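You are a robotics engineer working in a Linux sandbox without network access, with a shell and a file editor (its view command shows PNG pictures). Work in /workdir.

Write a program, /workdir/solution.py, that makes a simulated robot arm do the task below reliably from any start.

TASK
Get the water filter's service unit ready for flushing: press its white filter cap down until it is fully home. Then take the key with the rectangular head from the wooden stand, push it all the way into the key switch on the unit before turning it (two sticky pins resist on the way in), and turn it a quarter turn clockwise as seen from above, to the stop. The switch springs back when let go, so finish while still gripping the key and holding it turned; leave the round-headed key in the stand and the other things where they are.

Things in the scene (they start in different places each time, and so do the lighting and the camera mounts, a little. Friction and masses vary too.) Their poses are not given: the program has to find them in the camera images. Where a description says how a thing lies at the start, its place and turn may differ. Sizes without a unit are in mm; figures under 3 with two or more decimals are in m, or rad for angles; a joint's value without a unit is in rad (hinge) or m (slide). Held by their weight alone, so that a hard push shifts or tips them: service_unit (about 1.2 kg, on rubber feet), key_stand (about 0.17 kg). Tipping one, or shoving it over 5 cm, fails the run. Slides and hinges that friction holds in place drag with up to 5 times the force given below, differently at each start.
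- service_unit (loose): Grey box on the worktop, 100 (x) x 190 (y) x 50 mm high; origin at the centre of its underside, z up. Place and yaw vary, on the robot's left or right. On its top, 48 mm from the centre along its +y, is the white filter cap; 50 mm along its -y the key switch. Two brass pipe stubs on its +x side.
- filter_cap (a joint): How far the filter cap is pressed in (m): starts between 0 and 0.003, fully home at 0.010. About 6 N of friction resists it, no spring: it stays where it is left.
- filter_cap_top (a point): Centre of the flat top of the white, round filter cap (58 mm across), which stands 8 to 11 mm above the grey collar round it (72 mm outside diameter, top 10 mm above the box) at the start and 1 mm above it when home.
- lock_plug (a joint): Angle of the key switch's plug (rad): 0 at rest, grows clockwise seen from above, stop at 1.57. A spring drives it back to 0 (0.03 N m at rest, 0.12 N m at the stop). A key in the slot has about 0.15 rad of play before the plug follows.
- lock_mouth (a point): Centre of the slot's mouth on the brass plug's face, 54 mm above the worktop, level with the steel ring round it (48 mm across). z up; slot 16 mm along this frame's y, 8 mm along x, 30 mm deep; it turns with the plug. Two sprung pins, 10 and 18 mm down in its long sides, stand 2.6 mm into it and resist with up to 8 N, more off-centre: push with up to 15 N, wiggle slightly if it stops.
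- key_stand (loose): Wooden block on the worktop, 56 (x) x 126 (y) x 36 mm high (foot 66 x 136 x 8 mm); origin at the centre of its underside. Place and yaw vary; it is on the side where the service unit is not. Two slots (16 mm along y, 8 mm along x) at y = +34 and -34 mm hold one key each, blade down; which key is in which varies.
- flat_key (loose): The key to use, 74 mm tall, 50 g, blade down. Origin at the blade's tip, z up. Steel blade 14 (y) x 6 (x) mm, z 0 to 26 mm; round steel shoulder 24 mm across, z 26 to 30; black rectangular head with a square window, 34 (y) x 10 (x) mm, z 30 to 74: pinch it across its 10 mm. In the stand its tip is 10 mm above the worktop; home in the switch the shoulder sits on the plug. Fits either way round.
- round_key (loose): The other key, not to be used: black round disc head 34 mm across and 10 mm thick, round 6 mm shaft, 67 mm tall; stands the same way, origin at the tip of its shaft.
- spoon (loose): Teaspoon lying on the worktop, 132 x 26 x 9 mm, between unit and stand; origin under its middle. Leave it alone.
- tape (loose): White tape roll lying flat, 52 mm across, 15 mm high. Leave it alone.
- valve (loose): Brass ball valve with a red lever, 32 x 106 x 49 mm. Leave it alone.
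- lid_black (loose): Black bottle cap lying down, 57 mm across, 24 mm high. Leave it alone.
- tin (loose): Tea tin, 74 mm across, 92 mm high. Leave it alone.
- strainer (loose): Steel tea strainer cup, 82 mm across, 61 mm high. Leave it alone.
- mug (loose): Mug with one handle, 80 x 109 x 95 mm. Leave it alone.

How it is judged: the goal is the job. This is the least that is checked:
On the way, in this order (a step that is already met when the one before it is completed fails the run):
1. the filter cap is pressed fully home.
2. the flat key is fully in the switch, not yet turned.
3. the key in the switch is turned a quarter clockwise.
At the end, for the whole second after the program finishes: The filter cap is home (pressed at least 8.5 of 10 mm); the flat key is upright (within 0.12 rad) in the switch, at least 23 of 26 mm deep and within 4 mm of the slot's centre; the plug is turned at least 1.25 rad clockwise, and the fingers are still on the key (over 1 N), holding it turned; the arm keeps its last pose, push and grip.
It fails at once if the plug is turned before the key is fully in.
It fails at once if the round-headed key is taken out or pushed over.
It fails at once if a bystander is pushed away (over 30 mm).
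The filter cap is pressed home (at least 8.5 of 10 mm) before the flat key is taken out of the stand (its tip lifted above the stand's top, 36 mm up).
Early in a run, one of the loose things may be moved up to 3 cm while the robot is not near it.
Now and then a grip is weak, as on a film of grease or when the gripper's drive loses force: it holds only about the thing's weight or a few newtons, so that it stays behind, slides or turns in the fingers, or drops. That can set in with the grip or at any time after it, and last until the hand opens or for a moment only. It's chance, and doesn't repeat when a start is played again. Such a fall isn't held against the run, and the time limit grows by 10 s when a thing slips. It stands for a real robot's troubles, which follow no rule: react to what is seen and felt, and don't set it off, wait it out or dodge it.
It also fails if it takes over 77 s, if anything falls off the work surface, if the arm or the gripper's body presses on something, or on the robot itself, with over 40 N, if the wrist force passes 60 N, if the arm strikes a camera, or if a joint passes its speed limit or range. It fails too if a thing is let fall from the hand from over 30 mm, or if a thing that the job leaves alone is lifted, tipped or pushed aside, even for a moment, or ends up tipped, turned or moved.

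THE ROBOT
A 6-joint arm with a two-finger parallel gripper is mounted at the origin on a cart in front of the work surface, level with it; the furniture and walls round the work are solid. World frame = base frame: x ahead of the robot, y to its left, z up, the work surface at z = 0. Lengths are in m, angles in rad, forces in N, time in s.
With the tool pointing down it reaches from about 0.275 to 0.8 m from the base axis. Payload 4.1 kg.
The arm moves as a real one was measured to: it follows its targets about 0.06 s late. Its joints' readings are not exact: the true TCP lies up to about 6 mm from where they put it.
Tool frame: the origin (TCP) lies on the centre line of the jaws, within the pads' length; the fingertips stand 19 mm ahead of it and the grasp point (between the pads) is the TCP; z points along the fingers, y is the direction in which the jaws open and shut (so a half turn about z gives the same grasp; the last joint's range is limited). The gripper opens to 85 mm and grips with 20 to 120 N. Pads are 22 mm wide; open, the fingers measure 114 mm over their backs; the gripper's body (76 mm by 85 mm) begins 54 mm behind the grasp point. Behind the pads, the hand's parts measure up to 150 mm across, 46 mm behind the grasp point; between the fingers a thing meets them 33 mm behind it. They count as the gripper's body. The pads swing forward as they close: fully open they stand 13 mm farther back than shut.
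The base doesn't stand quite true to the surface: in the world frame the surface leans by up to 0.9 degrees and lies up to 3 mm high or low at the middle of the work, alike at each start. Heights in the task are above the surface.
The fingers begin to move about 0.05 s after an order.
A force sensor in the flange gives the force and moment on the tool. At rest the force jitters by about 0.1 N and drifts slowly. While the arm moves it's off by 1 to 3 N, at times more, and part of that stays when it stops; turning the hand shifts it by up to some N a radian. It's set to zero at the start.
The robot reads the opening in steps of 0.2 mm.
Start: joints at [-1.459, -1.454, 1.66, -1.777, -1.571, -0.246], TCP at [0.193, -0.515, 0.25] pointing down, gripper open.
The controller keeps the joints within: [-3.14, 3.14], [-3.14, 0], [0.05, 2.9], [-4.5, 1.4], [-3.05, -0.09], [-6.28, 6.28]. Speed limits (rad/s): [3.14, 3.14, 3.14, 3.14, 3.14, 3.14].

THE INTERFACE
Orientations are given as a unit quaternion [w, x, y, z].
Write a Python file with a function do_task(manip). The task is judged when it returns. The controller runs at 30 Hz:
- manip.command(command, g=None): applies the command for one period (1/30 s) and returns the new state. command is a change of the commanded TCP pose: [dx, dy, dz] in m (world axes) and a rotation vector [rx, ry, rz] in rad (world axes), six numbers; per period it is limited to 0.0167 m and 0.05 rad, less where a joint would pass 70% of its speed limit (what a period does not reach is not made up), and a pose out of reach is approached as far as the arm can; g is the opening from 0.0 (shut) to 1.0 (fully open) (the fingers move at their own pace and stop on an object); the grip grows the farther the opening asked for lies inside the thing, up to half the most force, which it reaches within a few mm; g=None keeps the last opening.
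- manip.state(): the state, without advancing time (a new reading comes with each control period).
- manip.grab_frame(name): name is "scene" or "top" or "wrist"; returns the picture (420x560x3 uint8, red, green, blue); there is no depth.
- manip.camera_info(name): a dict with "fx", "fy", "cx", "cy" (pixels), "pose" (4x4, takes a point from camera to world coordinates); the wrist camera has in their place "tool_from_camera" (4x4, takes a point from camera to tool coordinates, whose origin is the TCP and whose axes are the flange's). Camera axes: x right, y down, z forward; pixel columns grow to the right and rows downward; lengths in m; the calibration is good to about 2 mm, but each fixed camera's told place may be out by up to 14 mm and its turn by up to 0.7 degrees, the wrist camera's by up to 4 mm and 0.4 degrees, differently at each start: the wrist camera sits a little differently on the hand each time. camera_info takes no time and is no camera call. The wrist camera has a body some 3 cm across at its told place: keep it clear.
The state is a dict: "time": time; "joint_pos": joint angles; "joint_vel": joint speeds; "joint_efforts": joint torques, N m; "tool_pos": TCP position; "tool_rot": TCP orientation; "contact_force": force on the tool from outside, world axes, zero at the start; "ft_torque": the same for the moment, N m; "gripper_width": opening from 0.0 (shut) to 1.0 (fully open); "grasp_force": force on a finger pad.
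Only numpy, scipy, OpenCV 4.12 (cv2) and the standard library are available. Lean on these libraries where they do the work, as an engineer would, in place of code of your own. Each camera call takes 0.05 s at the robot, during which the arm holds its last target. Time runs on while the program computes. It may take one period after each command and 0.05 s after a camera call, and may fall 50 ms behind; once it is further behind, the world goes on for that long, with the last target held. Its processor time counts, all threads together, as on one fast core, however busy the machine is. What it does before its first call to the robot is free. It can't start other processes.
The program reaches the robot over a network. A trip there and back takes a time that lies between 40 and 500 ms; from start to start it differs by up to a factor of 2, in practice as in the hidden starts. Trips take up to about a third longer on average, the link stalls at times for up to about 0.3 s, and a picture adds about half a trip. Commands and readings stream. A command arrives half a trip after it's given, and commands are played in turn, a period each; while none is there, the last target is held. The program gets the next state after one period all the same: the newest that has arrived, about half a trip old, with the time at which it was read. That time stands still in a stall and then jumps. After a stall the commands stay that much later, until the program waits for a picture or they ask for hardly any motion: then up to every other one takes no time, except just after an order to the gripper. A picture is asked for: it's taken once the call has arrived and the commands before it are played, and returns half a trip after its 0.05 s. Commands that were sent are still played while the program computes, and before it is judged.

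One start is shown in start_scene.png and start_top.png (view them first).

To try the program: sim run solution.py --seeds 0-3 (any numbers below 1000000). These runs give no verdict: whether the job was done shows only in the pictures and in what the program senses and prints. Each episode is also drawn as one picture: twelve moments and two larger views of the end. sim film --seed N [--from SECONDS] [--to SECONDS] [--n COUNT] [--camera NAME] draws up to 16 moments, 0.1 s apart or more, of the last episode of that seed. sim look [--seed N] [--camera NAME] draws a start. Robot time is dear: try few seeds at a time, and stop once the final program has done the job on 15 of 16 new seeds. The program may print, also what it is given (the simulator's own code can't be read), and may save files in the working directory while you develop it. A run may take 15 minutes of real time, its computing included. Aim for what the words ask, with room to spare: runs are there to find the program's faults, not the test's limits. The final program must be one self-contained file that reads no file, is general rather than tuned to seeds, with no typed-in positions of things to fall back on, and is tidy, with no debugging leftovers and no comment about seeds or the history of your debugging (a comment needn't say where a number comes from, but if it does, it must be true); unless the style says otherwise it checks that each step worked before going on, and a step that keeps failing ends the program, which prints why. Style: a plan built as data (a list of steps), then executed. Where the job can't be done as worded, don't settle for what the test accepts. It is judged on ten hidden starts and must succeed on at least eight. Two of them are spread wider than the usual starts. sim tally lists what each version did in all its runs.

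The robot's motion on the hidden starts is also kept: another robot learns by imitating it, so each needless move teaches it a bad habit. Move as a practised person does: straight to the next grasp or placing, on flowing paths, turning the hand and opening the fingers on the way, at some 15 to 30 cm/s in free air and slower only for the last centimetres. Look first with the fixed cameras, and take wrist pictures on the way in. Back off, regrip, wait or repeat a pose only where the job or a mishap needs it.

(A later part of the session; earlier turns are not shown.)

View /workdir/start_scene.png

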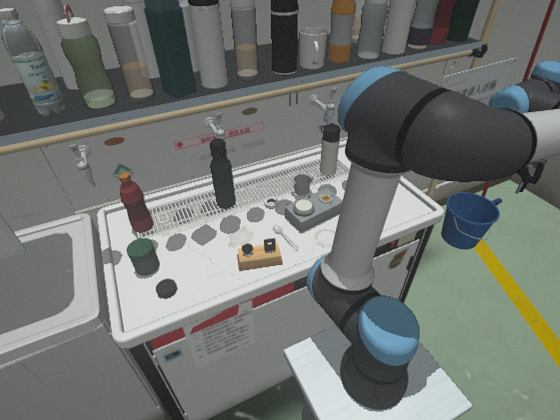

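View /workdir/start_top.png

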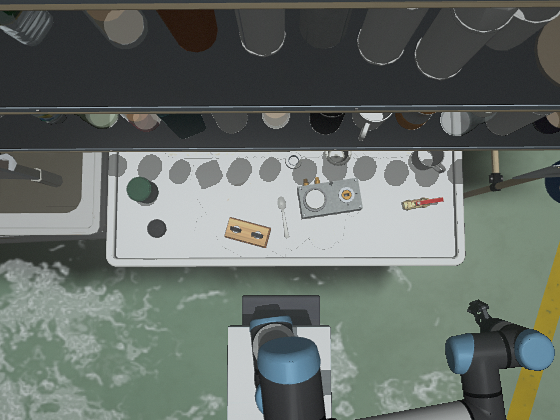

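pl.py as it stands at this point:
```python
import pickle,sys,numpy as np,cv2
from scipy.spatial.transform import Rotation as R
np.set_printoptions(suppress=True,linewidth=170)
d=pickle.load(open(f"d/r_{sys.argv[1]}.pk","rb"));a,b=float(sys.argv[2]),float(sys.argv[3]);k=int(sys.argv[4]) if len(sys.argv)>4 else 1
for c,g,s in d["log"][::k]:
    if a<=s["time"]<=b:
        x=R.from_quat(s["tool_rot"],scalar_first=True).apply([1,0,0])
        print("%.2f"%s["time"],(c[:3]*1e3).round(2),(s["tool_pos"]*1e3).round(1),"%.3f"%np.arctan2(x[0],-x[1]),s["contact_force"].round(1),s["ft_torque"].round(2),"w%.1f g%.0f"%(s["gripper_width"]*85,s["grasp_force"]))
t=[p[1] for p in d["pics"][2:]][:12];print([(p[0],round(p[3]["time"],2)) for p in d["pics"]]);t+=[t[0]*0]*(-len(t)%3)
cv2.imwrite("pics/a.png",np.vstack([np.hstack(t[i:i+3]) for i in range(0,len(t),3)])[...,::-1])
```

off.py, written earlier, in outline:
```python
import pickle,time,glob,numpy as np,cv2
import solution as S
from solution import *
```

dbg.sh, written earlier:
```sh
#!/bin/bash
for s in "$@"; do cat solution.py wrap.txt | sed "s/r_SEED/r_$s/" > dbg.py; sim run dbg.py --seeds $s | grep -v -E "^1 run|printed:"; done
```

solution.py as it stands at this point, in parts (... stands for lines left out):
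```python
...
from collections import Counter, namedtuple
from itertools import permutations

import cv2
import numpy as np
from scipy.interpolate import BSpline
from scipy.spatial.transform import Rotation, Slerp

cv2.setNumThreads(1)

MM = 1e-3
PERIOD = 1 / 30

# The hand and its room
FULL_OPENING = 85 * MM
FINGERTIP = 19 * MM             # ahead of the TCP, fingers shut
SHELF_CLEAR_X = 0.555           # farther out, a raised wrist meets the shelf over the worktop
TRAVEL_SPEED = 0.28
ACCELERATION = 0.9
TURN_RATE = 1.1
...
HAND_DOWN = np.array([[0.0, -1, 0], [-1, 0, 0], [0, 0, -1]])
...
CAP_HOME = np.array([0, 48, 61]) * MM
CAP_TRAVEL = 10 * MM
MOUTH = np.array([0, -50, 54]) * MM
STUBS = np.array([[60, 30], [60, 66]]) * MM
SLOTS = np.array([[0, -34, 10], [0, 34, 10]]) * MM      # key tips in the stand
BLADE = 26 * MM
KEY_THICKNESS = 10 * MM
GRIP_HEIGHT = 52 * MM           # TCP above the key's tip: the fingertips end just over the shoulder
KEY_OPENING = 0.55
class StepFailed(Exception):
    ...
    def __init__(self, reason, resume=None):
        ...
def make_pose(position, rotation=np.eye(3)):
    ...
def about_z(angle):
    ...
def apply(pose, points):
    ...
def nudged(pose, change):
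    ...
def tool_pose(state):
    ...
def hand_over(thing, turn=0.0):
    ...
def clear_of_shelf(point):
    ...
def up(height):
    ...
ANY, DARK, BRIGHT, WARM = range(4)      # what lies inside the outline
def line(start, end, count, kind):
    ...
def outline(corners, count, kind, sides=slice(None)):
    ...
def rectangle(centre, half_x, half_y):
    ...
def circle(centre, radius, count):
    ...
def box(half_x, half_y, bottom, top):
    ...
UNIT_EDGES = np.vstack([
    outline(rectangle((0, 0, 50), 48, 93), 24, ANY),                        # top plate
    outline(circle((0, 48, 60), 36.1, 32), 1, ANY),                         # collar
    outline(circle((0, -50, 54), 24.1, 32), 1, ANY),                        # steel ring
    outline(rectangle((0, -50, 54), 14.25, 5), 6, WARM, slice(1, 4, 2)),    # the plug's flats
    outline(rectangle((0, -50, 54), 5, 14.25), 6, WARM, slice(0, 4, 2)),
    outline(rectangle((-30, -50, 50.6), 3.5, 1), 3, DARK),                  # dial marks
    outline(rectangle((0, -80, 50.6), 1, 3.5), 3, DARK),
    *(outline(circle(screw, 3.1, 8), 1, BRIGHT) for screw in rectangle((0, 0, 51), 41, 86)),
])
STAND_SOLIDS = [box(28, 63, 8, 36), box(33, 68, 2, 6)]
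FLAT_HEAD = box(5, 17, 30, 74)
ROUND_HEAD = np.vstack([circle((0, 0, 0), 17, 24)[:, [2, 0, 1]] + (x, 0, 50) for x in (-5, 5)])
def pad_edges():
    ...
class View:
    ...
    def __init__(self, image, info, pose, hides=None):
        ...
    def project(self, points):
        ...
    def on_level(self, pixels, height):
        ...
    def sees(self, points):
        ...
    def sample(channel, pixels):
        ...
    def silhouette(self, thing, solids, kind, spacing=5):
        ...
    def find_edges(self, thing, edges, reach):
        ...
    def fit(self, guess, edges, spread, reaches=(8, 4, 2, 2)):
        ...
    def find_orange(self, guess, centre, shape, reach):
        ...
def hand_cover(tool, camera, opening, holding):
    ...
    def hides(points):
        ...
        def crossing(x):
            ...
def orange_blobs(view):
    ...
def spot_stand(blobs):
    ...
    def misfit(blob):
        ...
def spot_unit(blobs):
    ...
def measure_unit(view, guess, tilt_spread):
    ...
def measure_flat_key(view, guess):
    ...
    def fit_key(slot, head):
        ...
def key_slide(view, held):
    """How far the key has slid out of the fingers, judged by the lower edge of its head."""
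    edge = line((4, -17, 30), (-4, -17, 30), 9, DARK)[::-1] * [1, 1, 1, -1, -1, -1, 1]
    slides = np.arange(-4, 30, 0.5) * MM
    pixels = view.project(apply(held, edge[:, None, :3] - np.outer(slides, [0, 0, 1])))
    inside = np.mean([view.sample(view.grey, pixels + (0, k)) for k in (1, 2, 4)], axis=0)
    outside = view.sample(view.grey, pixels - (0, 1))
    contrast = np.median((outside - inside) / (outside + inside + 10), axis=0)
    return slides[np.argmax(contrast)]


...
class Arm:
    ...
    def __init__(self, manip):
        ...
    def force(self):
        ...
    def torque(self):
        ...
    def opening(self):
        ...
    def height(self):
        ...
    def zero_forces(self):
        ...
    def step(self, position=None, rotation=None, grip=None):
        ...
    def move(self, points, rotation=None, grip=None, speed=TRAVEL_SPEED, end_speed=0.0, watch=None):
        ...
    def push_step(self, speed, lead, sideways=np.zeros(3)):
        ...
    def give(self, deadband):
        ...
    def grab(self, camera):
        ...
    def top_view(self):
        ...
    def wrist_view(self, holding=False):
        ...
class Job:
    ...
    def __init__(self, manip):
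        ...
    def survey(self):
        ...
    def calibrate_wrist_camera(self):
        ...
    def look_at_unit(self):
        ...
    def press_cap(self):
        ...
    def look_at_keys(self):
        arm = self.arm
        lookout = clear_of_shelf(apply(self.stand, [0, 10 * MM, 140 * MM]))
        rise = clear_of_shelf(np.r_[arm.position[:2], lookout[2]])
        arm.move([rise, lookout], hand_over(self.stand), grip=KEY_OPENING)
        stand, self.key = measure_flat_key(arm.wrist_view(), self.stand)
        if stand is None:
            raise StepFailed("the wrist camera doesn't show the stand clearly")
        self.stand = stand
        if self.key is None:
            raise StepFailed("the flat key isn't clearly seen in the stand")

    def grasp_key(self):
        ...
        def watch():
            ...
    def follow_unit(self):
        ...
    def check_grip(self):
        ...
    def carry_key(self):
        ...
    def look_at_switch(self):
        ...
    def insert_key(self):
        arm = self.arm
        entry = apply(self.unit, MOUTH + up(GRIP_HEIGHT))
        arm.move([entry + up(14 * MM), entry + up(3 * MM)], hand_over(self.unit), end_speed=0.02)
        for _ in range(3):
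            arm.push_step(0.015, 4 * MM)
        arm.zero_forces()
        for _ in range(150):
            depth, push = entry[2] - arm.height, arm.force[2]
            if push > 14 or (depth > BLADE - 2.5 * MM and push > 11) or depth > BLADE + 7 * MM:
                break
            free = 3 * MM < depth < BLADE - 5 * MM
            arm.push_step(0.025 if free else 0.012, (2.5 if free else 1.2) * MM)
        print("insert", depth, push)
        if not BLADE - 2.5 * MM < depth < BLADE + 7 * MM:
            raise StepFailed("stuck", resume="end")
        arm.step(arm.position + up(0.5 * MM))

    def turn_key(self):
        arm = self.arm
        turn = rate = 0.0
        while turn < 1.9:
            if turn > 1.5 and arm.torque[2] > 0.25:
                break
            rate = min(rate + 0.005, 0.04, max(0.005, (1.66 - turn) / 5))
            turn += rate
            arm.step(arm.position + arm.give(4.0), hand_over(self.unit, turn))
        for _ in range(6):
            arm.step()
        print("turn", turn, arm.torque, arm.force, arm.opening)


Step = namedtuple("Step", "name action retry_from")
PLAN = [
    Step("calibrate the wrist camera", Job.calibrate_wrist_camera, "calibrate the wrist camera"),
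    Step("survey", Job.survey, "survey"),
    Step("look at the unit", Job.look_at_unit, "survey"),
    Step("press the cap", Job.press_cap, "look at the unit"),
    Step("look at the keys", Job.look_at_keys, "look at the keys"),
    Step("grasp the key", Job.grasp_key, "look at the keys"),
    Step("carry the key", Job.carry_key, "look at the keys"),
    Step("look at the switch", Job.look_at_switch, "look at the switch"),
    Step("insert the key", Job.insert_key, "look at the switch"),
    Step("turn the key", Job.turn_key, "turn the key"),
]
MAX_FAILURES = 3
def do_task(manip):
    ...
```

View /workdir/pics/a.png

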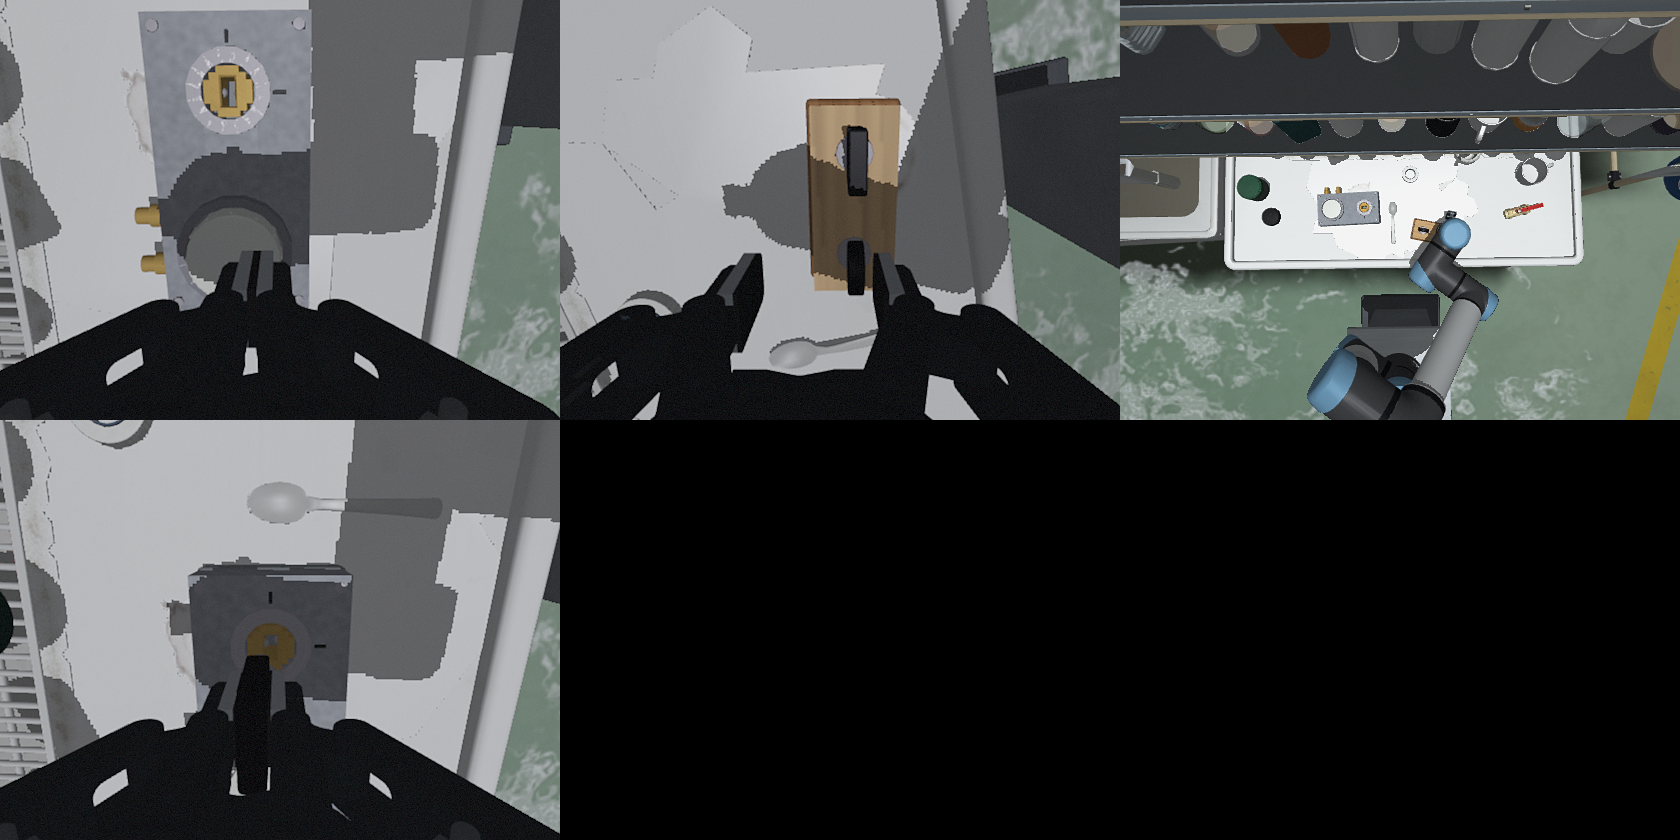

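```bash
cd /workdir; python3 - <<'E'
s=open("solution.py").read()
s=s.replace("(1.66 - turn) / 5","(1.74 - turn) / 5").replace("np.arange(-4, 30, 0.5)","np.arange(-14, 30, 0.5)")
s=s.replace('''        self.stand = stand
        if self.key''','''        print("stand vs guess", (stand - self.stand)[:3, 3] / MM, "key", None if self.key is None else (np.linalg.inv(stand) @ self.key)[:3, 3] / MM, stand[:3, 3])
        self.stand = stand
        if self.key''').replace('print("insert", depth, push)','print("insert", depth, push, (np.linalg.inv(self.unit)[:3,:3] @ (arm.position - entry)) / MM, arm.force, entry)')
s=s.replace("cv2.setNumThreads(1)","cv2.setNumThreads(1)\nnp.set_printoptions(suppress=True, precision=3)")
open("solution.py","w").write(s)
E
./dbg.sh 0 1 2 4 5 6 9 11 | grep -v drawn
```

```text
seed 0: ran (15.07 s)
  peaks (forces smoothed over 0.04 s; joint_speed as a share of its limit): {'wrist_N': 29.95, 'joint_speed': 0.38}
    cap 0.0011849550002746567 24.027932093452705 11.505349221691588
    stand vs guess [-2.571  5.308 -0.659] key [  0.143 -34.021   9.867] [0.571 0.209 0.001]
    unit moved [ 1.773 -5.954 -0.162]
    slide 0.0
    insert 0.026646442329554473 15.219756677725558 [ -0.413   0.594 -27.755] [-3.01   3.313 15.22 ] [ 0.464 -0.146  0.103]
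    turn 1.7131564544 [0.647 0.31  0.235] [-1.195 -6.316 12.438] 0.009085245901639345
    Done after 13.7 s.
seed 1: ran (18.83 s)
  peaks (forces smoothed over 0.04 s; joint_speed as a share of its limit): {'wrist_N': 28.14, 'joint_speed': 0.38}
    cap 0.00024889288297341716 22.862937095638454 12.189044968583424
    stand vs guess [-19.119   4.304  -1.882] key [ 0.033 34.529  9.887] [ 0.522 -0.181 -0.004]
    8.7 s, carry the key: the key has slipped from the fingers
    stand vs guess [0.73  0.456 1.112] key [-0.512 34.322  9.905] [ 0.523 -0.18  -0.003]
    unit moved [-6.722  4.143 -0.393]
    slide -0.0025
    insert 0.02765993102630332 14.604325367016742 [ -0.599   0.097 -28.798] [-4.071  0.503 14.604] [0.528 0.047 0.106]
    turn 1.8385251635199975 [-1.362 -0.563  0.336] [-4.458 -1.608  9.033] 0.009085245901639345
    Done after 17.5 s.
seed 2: ran (19.23 s)
  peaks (forces smoothed over 0.04 s; joint_speed as a share of its limit): {'wrist_N': 25.01, 'joint_speed': 0.38}
    cap 0.0013221924859670164 22.215831044909702 12.321194361353898
    stand vs guess [-19.852 -10.855  -2.502] key [ 0.117 35.172  9.932] [ 0.531  0.269 -0.001]
    7.6 s, grasp the key: the fingers closed to 14.9 mm, not on the key's head
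    stand vs guess [ 0.055 -1.107  1.889] key [-0.984 33.721  9.905] [0.531 0.268 0.001]
    unit moved [ 2.292 -0.076  0.244]
    slide -0.0045000000000000005
    insert 0.026953659610480366 12.634333081159266 [ -0.368   0.04  -28.093] [-2.503  2.731 12.634] [ 0.531 -0.329  0.103]
    turn 1.8085251635199981 [ 0.918 -0.349  0.317] [-1.134  4.218  8.477] 0.009085245901639345
    Done after 17.9 s.
seed 4: ran (17.33 s)
  peaks (forces smoothed over 0.04 s; joint_speed as a share of its limit): {'wrist_N': 28.25, 'joint_speed': 0.38}
    cap 0.0010406048122499623 22.288262952886658 12.659130319791393
    stand vs guess [-6.857  9.212 -2.285] key [-0.034 34.308  9.878] [ 0.518  0.258 -0.   ]
    unit moved [ 6.496 -9.724  0.399]
    slide 0.0005
    insert 0.027352016417725722 11.743034587017164 [ -0.704   1.064 -28.473] [-1.779  2.61  11.743] [ 0.507 -0.276  0.103]
    turn 1.8035251635199983 [-1.505 -0.174  0.299] [ 3.575 -2.532  6.46 ] 0.009085245901639345
    Done after 16.0 s.
seed 5: ran (16.84 s)
  peaks (forces smoothed over 0.04 s; joint_speed as a share of its limit): {'wrist_N': 26.3, 'joint_speed': 0.38}
    cap 0.0011292356359884487 20.770457474012222 12.385464364051337
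    stand vs guess [ 7.843 -2.529 -1.403] key [  0.228 -34.392   9.847] [ 0.495 -0.104 -0.003]
    unit moved [-8.637  1.771 -0.355]
    slide -0.0045000000000000005
    insert 0.02697681624929403 14.363972402867203 [ -0.356   0.009 -28.054] [-3.985 -0.689 14.364] [0.43  0.154 0.105]
    turn 1.7935251635199985 [-0.537  0.076  0.317] [ 1.193 -4.418 11.306] 0.009085245901639345
    Done after 15.5 s.
seed 6: ran (17.73 s)
  peaks (forces smoothed over 0.04 s; joint_speed as a share of its limit): {'wrist_N': 24.95, 'joint_speed': 0.38}
    cap 0.0011103861233299622 20.764504547231706 12.06238993161032
    stand vs guess [ 0.846  1.99  -1.035] key [ 0.037 33.778  9.883] [ 0.517  0.18  -0.   ]
    unit moved [-2.765 -2.704  0.631]
    slide -0.0005
    insert 0.02721214948218885 13.20325633879707 [ -0.266   0.696 -28.384] [-2.768  2.85  13.203] [ 0.555 -0.315  0.103]
    turn 1.8685251635199969 [ 0.042 -0.353  0.289] [ 0.437 -4.882  8.477] 0.009085245901639345
    Done after 16.4 s.
seed 9: ran (17.9 s)
  peaks (forces smoothed over 0.04 s; joint_speed as a share of its limit): {'wrist_N': 26.0, 'joint_speed': 0.38}
    cap 0.0008398864252740501 22.819450262936904 12.17696995816756
    stand vs guess [-10.958 -10.671  -4.34 ] key [ 0.185 34.663  9.891] [ 0.459 -0.144 -0.005]
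    unit moved [-8.634  2.599 -0.367]
    slide -0.004
    insert 0.027681336431999215 14.525530968747931 [ -0.336   0.071 -28.832] [-4.36  -0.737 14.526] [0.549 0.204 0.107]
    turn 1.8385251635199975 [-0.968 -0.263  0.306] [-3.005 -3.648  8.688] 0.009085245901639345
    Done after 16.6 s.
seed 11: ran (16.46 s)
  peaks (forces smoothed over 0.04 s; joint_speed as a share of its limit): {'wrist_N': 29.43, 'joint_speed': 0.38}
    cap 0.0011534307977143776 23.226434695600208 12.192026774634073
    stand vs guess [-0.662  3.698 -0.973] key [-0.06  33.766  9.89 ] [ 0.479  0.13  -0.001]
    unit moved [ 0.404 -6.158  0.439]
    slide 0.0
    insert 0.027300962296073136 14.890534650030116 [ -0.133   0.761 -28.428] [-2.405  3.192 14.891] [ 0.453 -0.268  0.102]
    turn 1.8235251635199978 [-0.881 -0.347  0.311] [ 1.83  -0.095  8.211] 0.009085245901639345
    Done after 15.1 s.
```

```bash
cd /workdir; python3 pl.py 2 7.2 7.9; python3 pl.py 0 12.7 14; python3 pl.py 1 7.9 9.2; python3 - <<'E'
from off import *
for k in(0,1,2,3,4,5,6,9,11):
    d=pickle.load(open(f"d/r_{k}.pk","rb"));T=[p for p in d["pics"] if p[0]=="top"];B=[orange_blobs(View(p[1],p[2],p[2]["pose"])) for p in T]
    print(k,[None if spot_unit(b) is None else apply(spot_unit(b),MOUTH)[:2]*1e3 for b in B],[round(p[3]["time"],1) for p in T])
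E
```

View /workdir/pics/a.png

```text
7.20 [ 0.    0.   -3.34] [536.8 303.2  76.6] -0.198 [-0.5 -1.  -0.5] [-0.02  0.01  0.02] w46.7 g0
7.23 [ 0.    0.   -2.39] [536.7 303.1  71.6] -0.196 [-0.8 -1.  -0.5] [-0.01 -0.    0.02] w46.7 g0
7.27 [ 0.    0.   -1.35] [536.6 303.1  67.4] -0.195 [-0.6 -1.3  0. ] [0.   0.03 0.  ] w46.7 g0
7.30 [ 0.    0.   -0.57] [536.6 303.1  64.3] -0.194 [-0.2 -0.9 -0.6] [0.01 0.03 0.01] w46.7 g0
7.33 [0. 0. 0.] [536.6 303.1  62.3] -0.193 [-0.8 -0.4 -1.4] [-0.01  0.02  0.01] w46.7 g0
7.48 [0. 0. 0.] [536.8 303.1  60.8] -0.192 [-0.5 -0.4 -0.1] [-0.01  0.02  0.01] w34.7 g0
7.52 [0. 0. 0.] [536.8 303.2  60.9] -0.192 [-0.5 -0.5 -0.1] [0.   0.01 0.01] w29.9 g0
7.55 [0. 0. 0.] [536.8 303.2  60.9] -0.192 [-0.6 -0.6  0.1] [-0.01  0.02  0.01] w24.8 g0
7.58 [0. 0. 0.] [536.9 303.2  61. ] -0.192 [-9.6  0.2 11.2] [0.36 2.73 0.02] w20.0 g9
7.62 [0. 0. 0.] [537.4 303.4  61.8] -0.192 [ 2.1 -2.4 16.8] [-0.34 -0.4   0.  ] w14.9 g68
7.65 [-0.   -0.    0.69] [537.8 303.4  62.2] -0.192 [ 0.7 -0.4  9.1] [-0.   -0.79 -0.  ] w10.1 g12
7.68 [-0.   -0.    1.18] [537.8 303.4  62.3] -0.192 [ 1.8 -1.2 11.2] [-0.02 -0.63  0.  ] w9.1 g64
7.72 [-0.   -0.01  2.27] [537.6 303.3  62.4] -0.192 [ 0.2 -0.7  0.4] [ 0.04 -0.13  0.02] w9.7 g28
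7.75 [-0.01 -0.04  3.22] [537.2 303.2  62.7] -0.192 [-0.8 -0.7 -1.6] [ 0.02  0.04 -0.  ] w13.8 g0
7.78 [-0.02 -0.09  4.14] [536.8 303.1  63.8] -0.193 [-1.5 -0.6 -1.8] [-0.02  0.04  0.03] w18.7 g0
7.82 [-0.04 -0.17  5.05] [536.6 303.   66.1] -0.193 [-1.1 -0.8 -1. ] [-0.   -0.    0.01] w23.7 g0
7.85 [-0.07 -0.3   5.97] [536.6 302.9  69.5] -0.193 [-1.4 -1.4 -1.5] [-0.01  0.02  0.02] w28.6 g0
7.88 [-0.12 -0.5   6.88] [536.6 302.8  73.8] -0.193 [-1.1 -1.6 -1. ] [0.03 0.01 0.01] w33.6 g0
[('wrist', 0.09), ('top', 0.2), ('wrist', 2.28), ('wrist', 6.6), ('top', 7.45), ('wrist', 8.43), ('top', 9.28), ('wrist', 12.69)]
12.70 [ 0.01 -0.01  0.  ] [ 464.9 -145.5   76.4] -1.018 [ 7.4 -6.4  8. ] [-0.08 -0.78  0.13] w9.1 g60
12.73 [ 0.02 -0.02  0.  ] [ 464.9 -145.5   76.4] -1.058 [ 7.1 -6.5  8.2] [-0.14 -0.79  0.12] w9.1 g60
12.77 [ 0.02 -0.02  0.  ] [ 465.  -145.5   76.4] -1.098 [ 7.2 -6.4  8. ] [-0.14 -0.76  0.13] w9.1 g60
12.80 [ 0.02 -0.02  0.  ] [ 465.  -145.6   76.4] -1.138 [ 7.  -6.4  8. ] [-0.16 -0.75  0.14] w9.1 g60
12.83 [ 0.02 -0.02  0.  ] [ 465.  -145.6   76.4] -1.178 [ 6.6 -7.1  8.7] [-0.23 -0.68  0.16] w9.1 g60
12.87 [ 0.02 -0.03  0.  ] [ 465.  -145.6   76.4] -1.218 [ 6.5 -7.5  8.3] [-0.23 -0.62  0.14] w9.1 g60
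12.90 [ 0.02 -0.03  0.  ] [ 465.  -145.7   76.4] -1.258 [ 6.5 -7.6  7.9] [-0.26 -0.59  0.14] w9.1 g60
12.93 [ 0.02 -0.03  0.  ] [ 465.  -145.7   76.4] -1.298 [ 6.5 -8.1  8.3] [-0.26 -0.52  0.13] w9.1 g60
12.97 [ 0.02 -0.04  0.  ] [ 465.  -145.7   76.4] -1.338 [ 6.6 -8.5  9.4] [-0.27 -0.47  0.15] w9.1 g60
13.00 [ 0.02 -0.05  0.  ] [ 465.  -145.8   76.4] -1.378 [ 6.1 -8.9  8.9] [-0.29 -0.41  0.17] w9.1 g60
13.03 [ 0.02 -0.05  0.  ] [ 465.  -145.8   76.4] -1.418 [ 5.7 -8.9  9.2] [-0.27 -0.33  0.18] w9.1 g60
13.07 [ 0.02 -0.05  0.  ] [ 465.  -145.9   76.4] -1.458 [ 5.7 -8.2  9.3] [-0.23 -0.27  0.2 ] w9.1 g60
13.10 [ 0.02 -0.04  0.  ] [ 465.  -145.9   76.4] -1.498 [ 5.  -8.   8.9] [-0.18 -0.17  0.18] w9.1 g60
13.13 [ 0.01 -0.04  0.  ] [ 465.  -145.9   76.4] -1.538 [ 4.3 -9.  10.1] [-0.13 -0.11  0.2 ] w9.1 g60
13.17 [ 0.01 -0.05  0.  ] [ 465.1 -145.9   76.4] -1.578 [ 3.6 -8.8 10.4] [-0.12 -0.02  0.21] w9.1 g60
13.20 [ 0.   -0.05  0.  ] [ 465.1 -146.    76.4] -1.618 [ 3.6 -9.1 10.5] [-0.11  0.02  0.23] w9.1 g60
13.23 [ 0.   -0.05  0.  ] [ 465.1 -146.    76.4] -1.658 [ 3.7 -9.   9.7] [-0.09  0.01  0.23] w9.1 g60
13.27 [ 0.   -0.05  0.  ] [ 465.1 -146.1   76.4] -1.698 [ 2.7 -8.8  9.9] [-0.05  0.06  0.21] w9.1 g60
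13.30 [-0.   -0.04  0.  ] [ 465.1 -146.1   76.4] -1.738 [ 3.6 -9.4  9.8] [-0.01  0.11  0.23] w9.1 g60
13.33 [ 0.   -0.05  0.  ] [ 465.1 -146.1   76.4] -1.778 [ 2.6 -9.2 10.5] [0.03 0.14 0.21] w9.1 g60
13.37 [-0.   -0.05  0.  ] [ 465.1 -146.1   76.3] -1.814 [ 2.6 -9.  10.3] [0.11 0.19 0.23] w9.1 g60
13.40 [-0.   -0.05  0.  ] [ 465.1 -146.2   76.4] -1.843 [ 2.1 -8.9 10.8] [0.17 0.25 0.22] w9.1 g60
13.43 [-0.01 -0.05  0.  ] [ 465.  -146.2   76.4] -1.868 [ 1.4 -8.5 11.5] [0.27 0.26 0.22] w9.1 g60
13.47 [-0.01 -0.04  0.  ] [ 465.1 -146.2   76.4] -1.887 [ 1.3 -8.4 11.4] [0.31 0.28 0.21] w9.1 g60
13.50 [-0.01 -0.04  0.  ] [ 465.  -146.3   76.4] -1.903 [ 1.5 -8.2 11.3] [0.39 0.29 0.23] w9.1 g60
13.53 [-0.01 -0.04  0.  ] [ 465.  -146.3   76.4] -1.915 [ 1.6 -7.6 11.1] [0.46 0.28 0.26] w9.1 g60
13.57 [0. 0. 0.] [ 465.  -146.3   76.4] -1.925 [ 1.4 -7.9 11.4] [0.51 0.25 0.24] w9.1 g60
13.60 [0. 0. 0.] [ 465.  -146.3   76.3] -1.933 [ 1.7 -8.1 11.4] [0.58 0.26 0.22] w9.1 g60
13.63 [0. 0. 0.] [ 465.  -146.3   76.4] -1.937 [ 1.7 -8.1 11.5] [0.58 0.24 0.23] w9.1 g60
13.67 [0. 0. 0.] [ 465.  -146.3   76.3] -1.938 [ 1.9 -8.1 11.4] [0.57 0.27 0.24] w9.1 g60
13.70 [0. 0. 0.] [ 465.  -146.3   76.3] -1.938 [ 1.9 -8.2 11.4] [0.56 0.26 0.24] w9.1 g60
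13.73 [0. 0. 0.] [ 465.  -146.3   76.3] -1.938 [ 1.9 -8.2 11.6] [0.58 0.24 0.23] w9.1 g60
[('wrist', 0.09), ('top', 0.2), ('wrist', 2.68), ('wrist', 5.93), ('top', 6.88), ('wrist', 9.27)]
8.04 [0. 0. 0.] [ 513.7 -148.    57.6] 0.218 [-0.4 -0.6  0.3] [-0.03  0.03 -0.01] w34.7 g0
8.07 [0. 0. 0.] [ 513.8 -148.1   57.7] 0.218 [-0.4 -0.3  0.4] [-0.03  0.01 -0.01] w29.9 g0
8.11 [0. 0. 0.] [ 513.8 -148.1   57.7] 0.218 [-0.3 -0.4  0.2] [-0.02 -0.01  0.  ] w24.8 g0
8.14 [0. 0. 0.] [ 513.8 -148.1   57.8] 0.218 [-1.3 -0.1  5.2] [-0.02  0.32 -0.01] w19.8 g3
8.18 [0. 0. 0.] [ 513.8 -148.2   58. ] 0.218 [-3.8 -0.7  5.6] [-0.09  0.8  -0.01] w14.9 g3
8.21 [0. 0. 0.] [ 514.  -148.2   58.1] 0.218 [ 0.6 -0.   2.9] [-0.02 -0.2  -0.02] w9.9 g2
8.24 [0. 0. 0.] [ 514.1 -148.2   58.2] 0.218 [-0.4  0.   5.5] [ 0.04  0.06 -0.  ] w9.1 g60
8.28 [0.   0.   0.86] [ 514.1 -148.2   58.2] 0.218 [-0.4 -0.1  4.7] [-0.   -0.01 -0.02] w9.1 g60
8.31 [0.  0.  1.2] [ 514.1 -148.2   58.2] 0.218 [-0.  -0.   4.6] [-0.04 -0.07 -0.  ] w9.1 g59
8.34 [0.   0.   2.45] [ 513.9 -148.1   58.3] 0.218 [ 0.1 -0.4 -1.1] [-0.03 -0.06 -0.01] w9.1 g58
8.38 [0.   0.   3.51] [ 513.7 -148.    58.9] 0.218 [-0.3 -0.2 -0.7] [-0.02 -0.09  0.  ] w9.4 g45
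8.41 [0.   0.   4.49] [ 513.6 -148.    60.2] 0.218 [ 0.2 -0.  -1.6] [ 0.01 -0.07 -0.01] w9.7 g14
8.44 [0.  0.  5.5] [ 513.5 -147.9   62.5] 0.218 [-0.4  0.  -2.1] [ 0.   -0.04 -0.01] w9.9 g4
8.47 [ 0.  -0.   6.5] [ 513.5 -147.9   66. ] 0.219 [-0.  -0.1 -2.1] [-0.03  0.02  0.  ] w9.9 g2
8.51 [-0.   0.   7.5] [ 513.5 -147.9   70.6] 0.219 [-0.3 -0.3 -1.6] [-0.02  0.01 -0.01] w9.9 g1
8.54 [0.  0.  8.5] [ 513.5 -147.9   76.1] 0.220 [-0.7  0.2 -2.1] [-0.04  0.02 -0.01] w9.9 g1
8.57 [-0.    0.    8.46] [ 513.5 -147.9   82.7] 0.220 [ 0.2 -0.  -2. ] [-0.02  0.02 -0.03] w9.9 g1
8.61 [ 0.   -0.    7.46] [ 513.5 -147.9   90.2] 0.221 [-0.6  0.8 -2.1] [-0.04  0.05 -0.01] w9.9 g1
8.64 [0.   0.   6.46] [ 513.6 -148.    98.5] 0.222 [-1.2 -0.2 -0.6] [-0.02  0.06  0.01] w9.9 g0
8.68 [ 0.   -0.    5.45] [ 513.8 -148.   106.8] 0.223 [-0.8 -0.4 -0.5] [-0.02  0.03 -0.  ] w8.9 g0
8.71 [0.02 0.2  4.45] [ 513.9 -148.1  114.4] 0.223 [-0.3 -0.5  0.4] [-0.03  0.02 -0.02] w3.7 g0
8.74 [ 0.01 -0.05  0.45] [ 514.  -148.1  121. ] 0.224 [-0.2 -0.7  0.3] [-0.02  0.01 -0.  ] w0.5 g0
8.78 [ 0.12 -0.68  1.13] [ 514.1 -148.1  126.5] 0.224 [-0.5 -0.3  0.9] [-0.02  0.07  0.01] w0.0 g0
8.81 [ 0.32 -1.86  1.15] [ 514.2 -148.1  130.2] 0.225 [ 0.1 -0.3  2.7] [ 0.01 -0.01  0.  ] w0.0 g0
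8.84 [ 0.5  -2.94  0.91] [ 514.2 -148.4  131.9] 0.224 [-0.4 -0.1  0.8] [ 0.06  0.05 -0.02] w3.6 g0
8.88 [ 0.67 -3.91  0.67] [ 514.2 -149.1  132.8] 0.224 [-0.9  0.7 -0. ] [ 0.12  0.07 -0.  ] w8.3 g0
8.91 [ 0.79 -4.64  0.44] [ 514.5 -150.9  133.7] 0.224 [-1.5  0.7 -0.7] [ 0.12  0.07 -0.01] w13.3 g0
8.94 [ 0.68 -4.    0.2 ] [ 514.9 -153.8  134.5] 0.223 [-1.3  1.1 -0.6] [0.13 0.06 0.01] w18.2 g0
8.97 [ 0.53 -3.12  0.08] [ 515.6 -157.6  135. ] 0.222 [-1.1  0.4 -0.2] [ 0.05  0.04 -0.04] w23.2 g0
9.01 [ 0.38 -2.23  0.03] [ 516.3 -161.9  135.4] 0.221 [-0.7 -0.4 -0.6] [-0.07  0.   -0.01] w28.2 g0
9.04 [ 0.23 -1.33  0.01] [ 517.  -165.8  135.7] 0.220 [-0.  -1.  -0.3] [-0.11  0.03 -0.01] w33.1 g0
9.07 [ 0.08 -0.46  0.  ] [ 517.5 -169.   135.8] 0.219 [-0.5 -1.3 -0.1] [-0.15  0.01 -0.01] w38.1 g0
9.11 [0. 0. 0.] [ 517.8 -171.3  135.7] 0.218 [-0.6 -1.5  0.1] [-0.16  0.02 -0.01] w43.0 g0
[('wrist', 0.1), ('top', 0.23), ('wrist', 3.35), ('wrist', 7.05), ('top', 8.01), ('wrist', 9.23), ('top', 10.09), ('wrist', 11.92)]
0 [array([ 466.79, -131.19]), array([ 469.15, -148.17])] [0.2, 6.9]
1 [array([495.45,  72.7 ]), array([519.51,  63.26]), array([519.51,  63.26])] [0.2, 8.0, 10.1]
2 [array([ 525.46, -341.  ]), array([ 542.06, -330.3 ]), array([ 542.06, -330.3 ])] [0.2, 7.5, 9.3]
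3 [array([502.23,  95.35]), array([523.  ,  86.75])] [0.2, 7.8]
4 [array([ 474.29, -263.75]), array([ 491.24, -272.93])] [0.2, 7.4]
5 [array([459.95, 139.31]), array([432.74, 151.92])] [0.2, 8.1]
6 [array([ 532.01, -324.63]), array([ 556.91, -327.49])] [0.2, 7.4]
9 [array([549.55, 199.97]), array([568.23, 208.16])] [0.2, 8.8]
11 [array([ 443.89, -296.85]), array([ 433.93, -270.52])] [0.2, 6.9]
```

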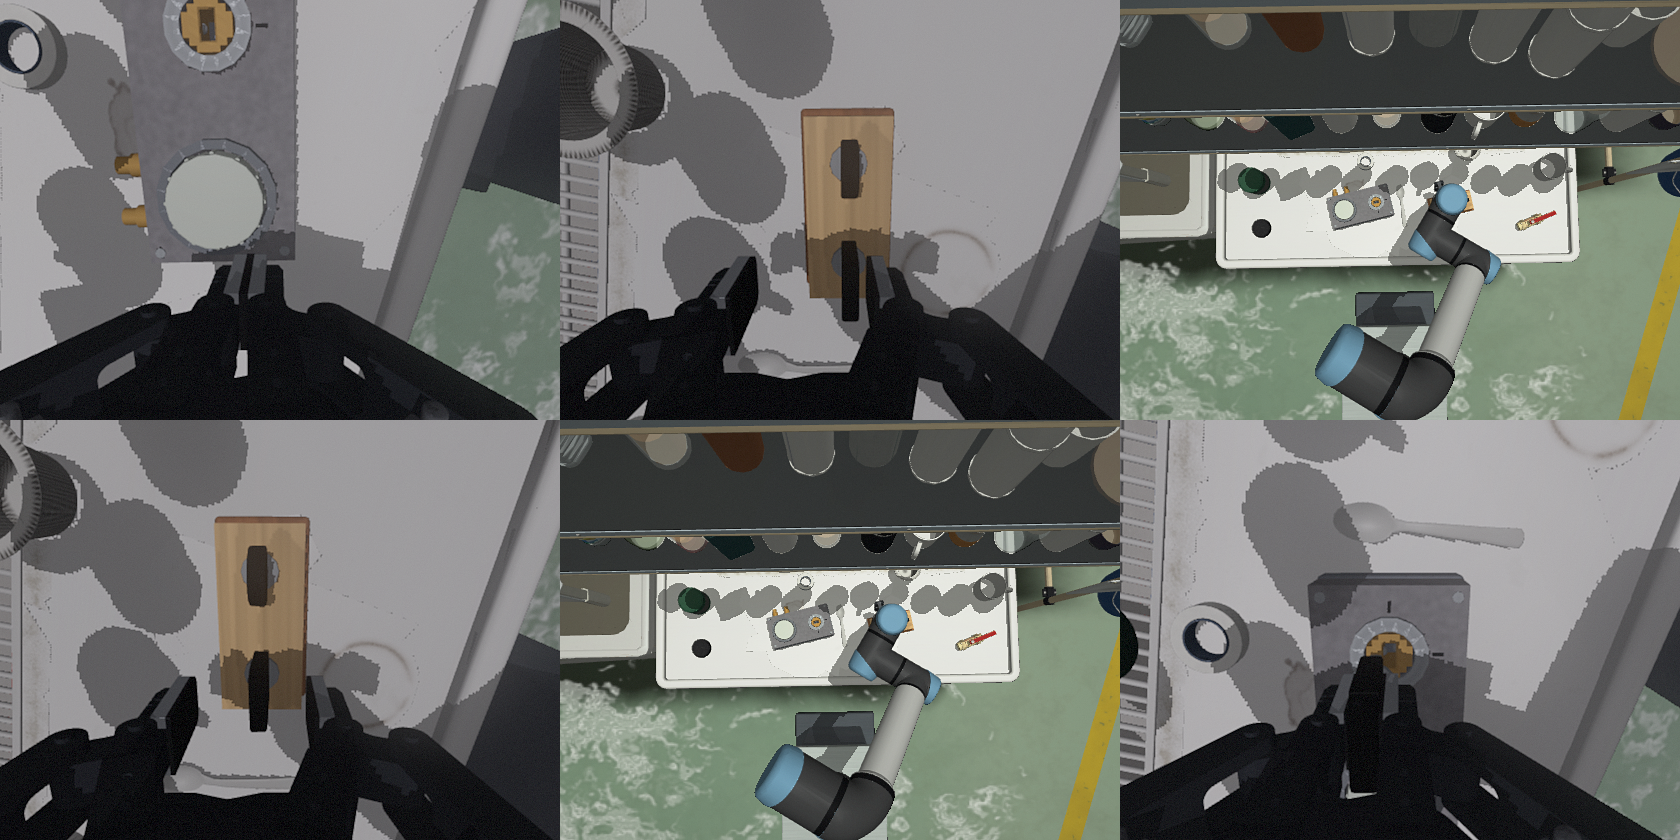

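```bash
cd /workdir; cat solution.py > dbg.py; cat >> dbg.py <<'E'

def do_task(m):
    arm=Arm(m)
    arm.move([[.5,-.3,.2],[.555,-.02,.15]],HAND_DOWN,grip=1.)
    for z in(.15,.125,.11,.10,.09,.08):
        arm.move([[.563,-.02,z]])
        for k in range(4):arm.step()
        while arm.position[0]<.607:
            arm.step(arm.position+[.0004,0,0])
            e=arm.position-arm.state["tool_pos"]
            if e[0]>.0019 or abs(e[2])>.0005:break
        print(z,arm.state["tool_pos"].round(4),e*1e3)
        free=arm.position[0]>=.607
        arm.move([[.563,-.02,z]])
        if free:break
E
sim run dbg.py --seeds 4
```

```text
seed 4: stopped at 4.00 s: the arm or the gripper's body pressed on something with over 40 N (arm wrist2 on rack_right_c4) (4.0 s)
  peaks (forces smoothed over 0.04 s; joint_speed as a share of its limit): {'wrist_N': 1.4, 'joint_speed': 0.22}
seed 4 drawn, picture: /workdir/pics/film_28_4.png
1 run
```

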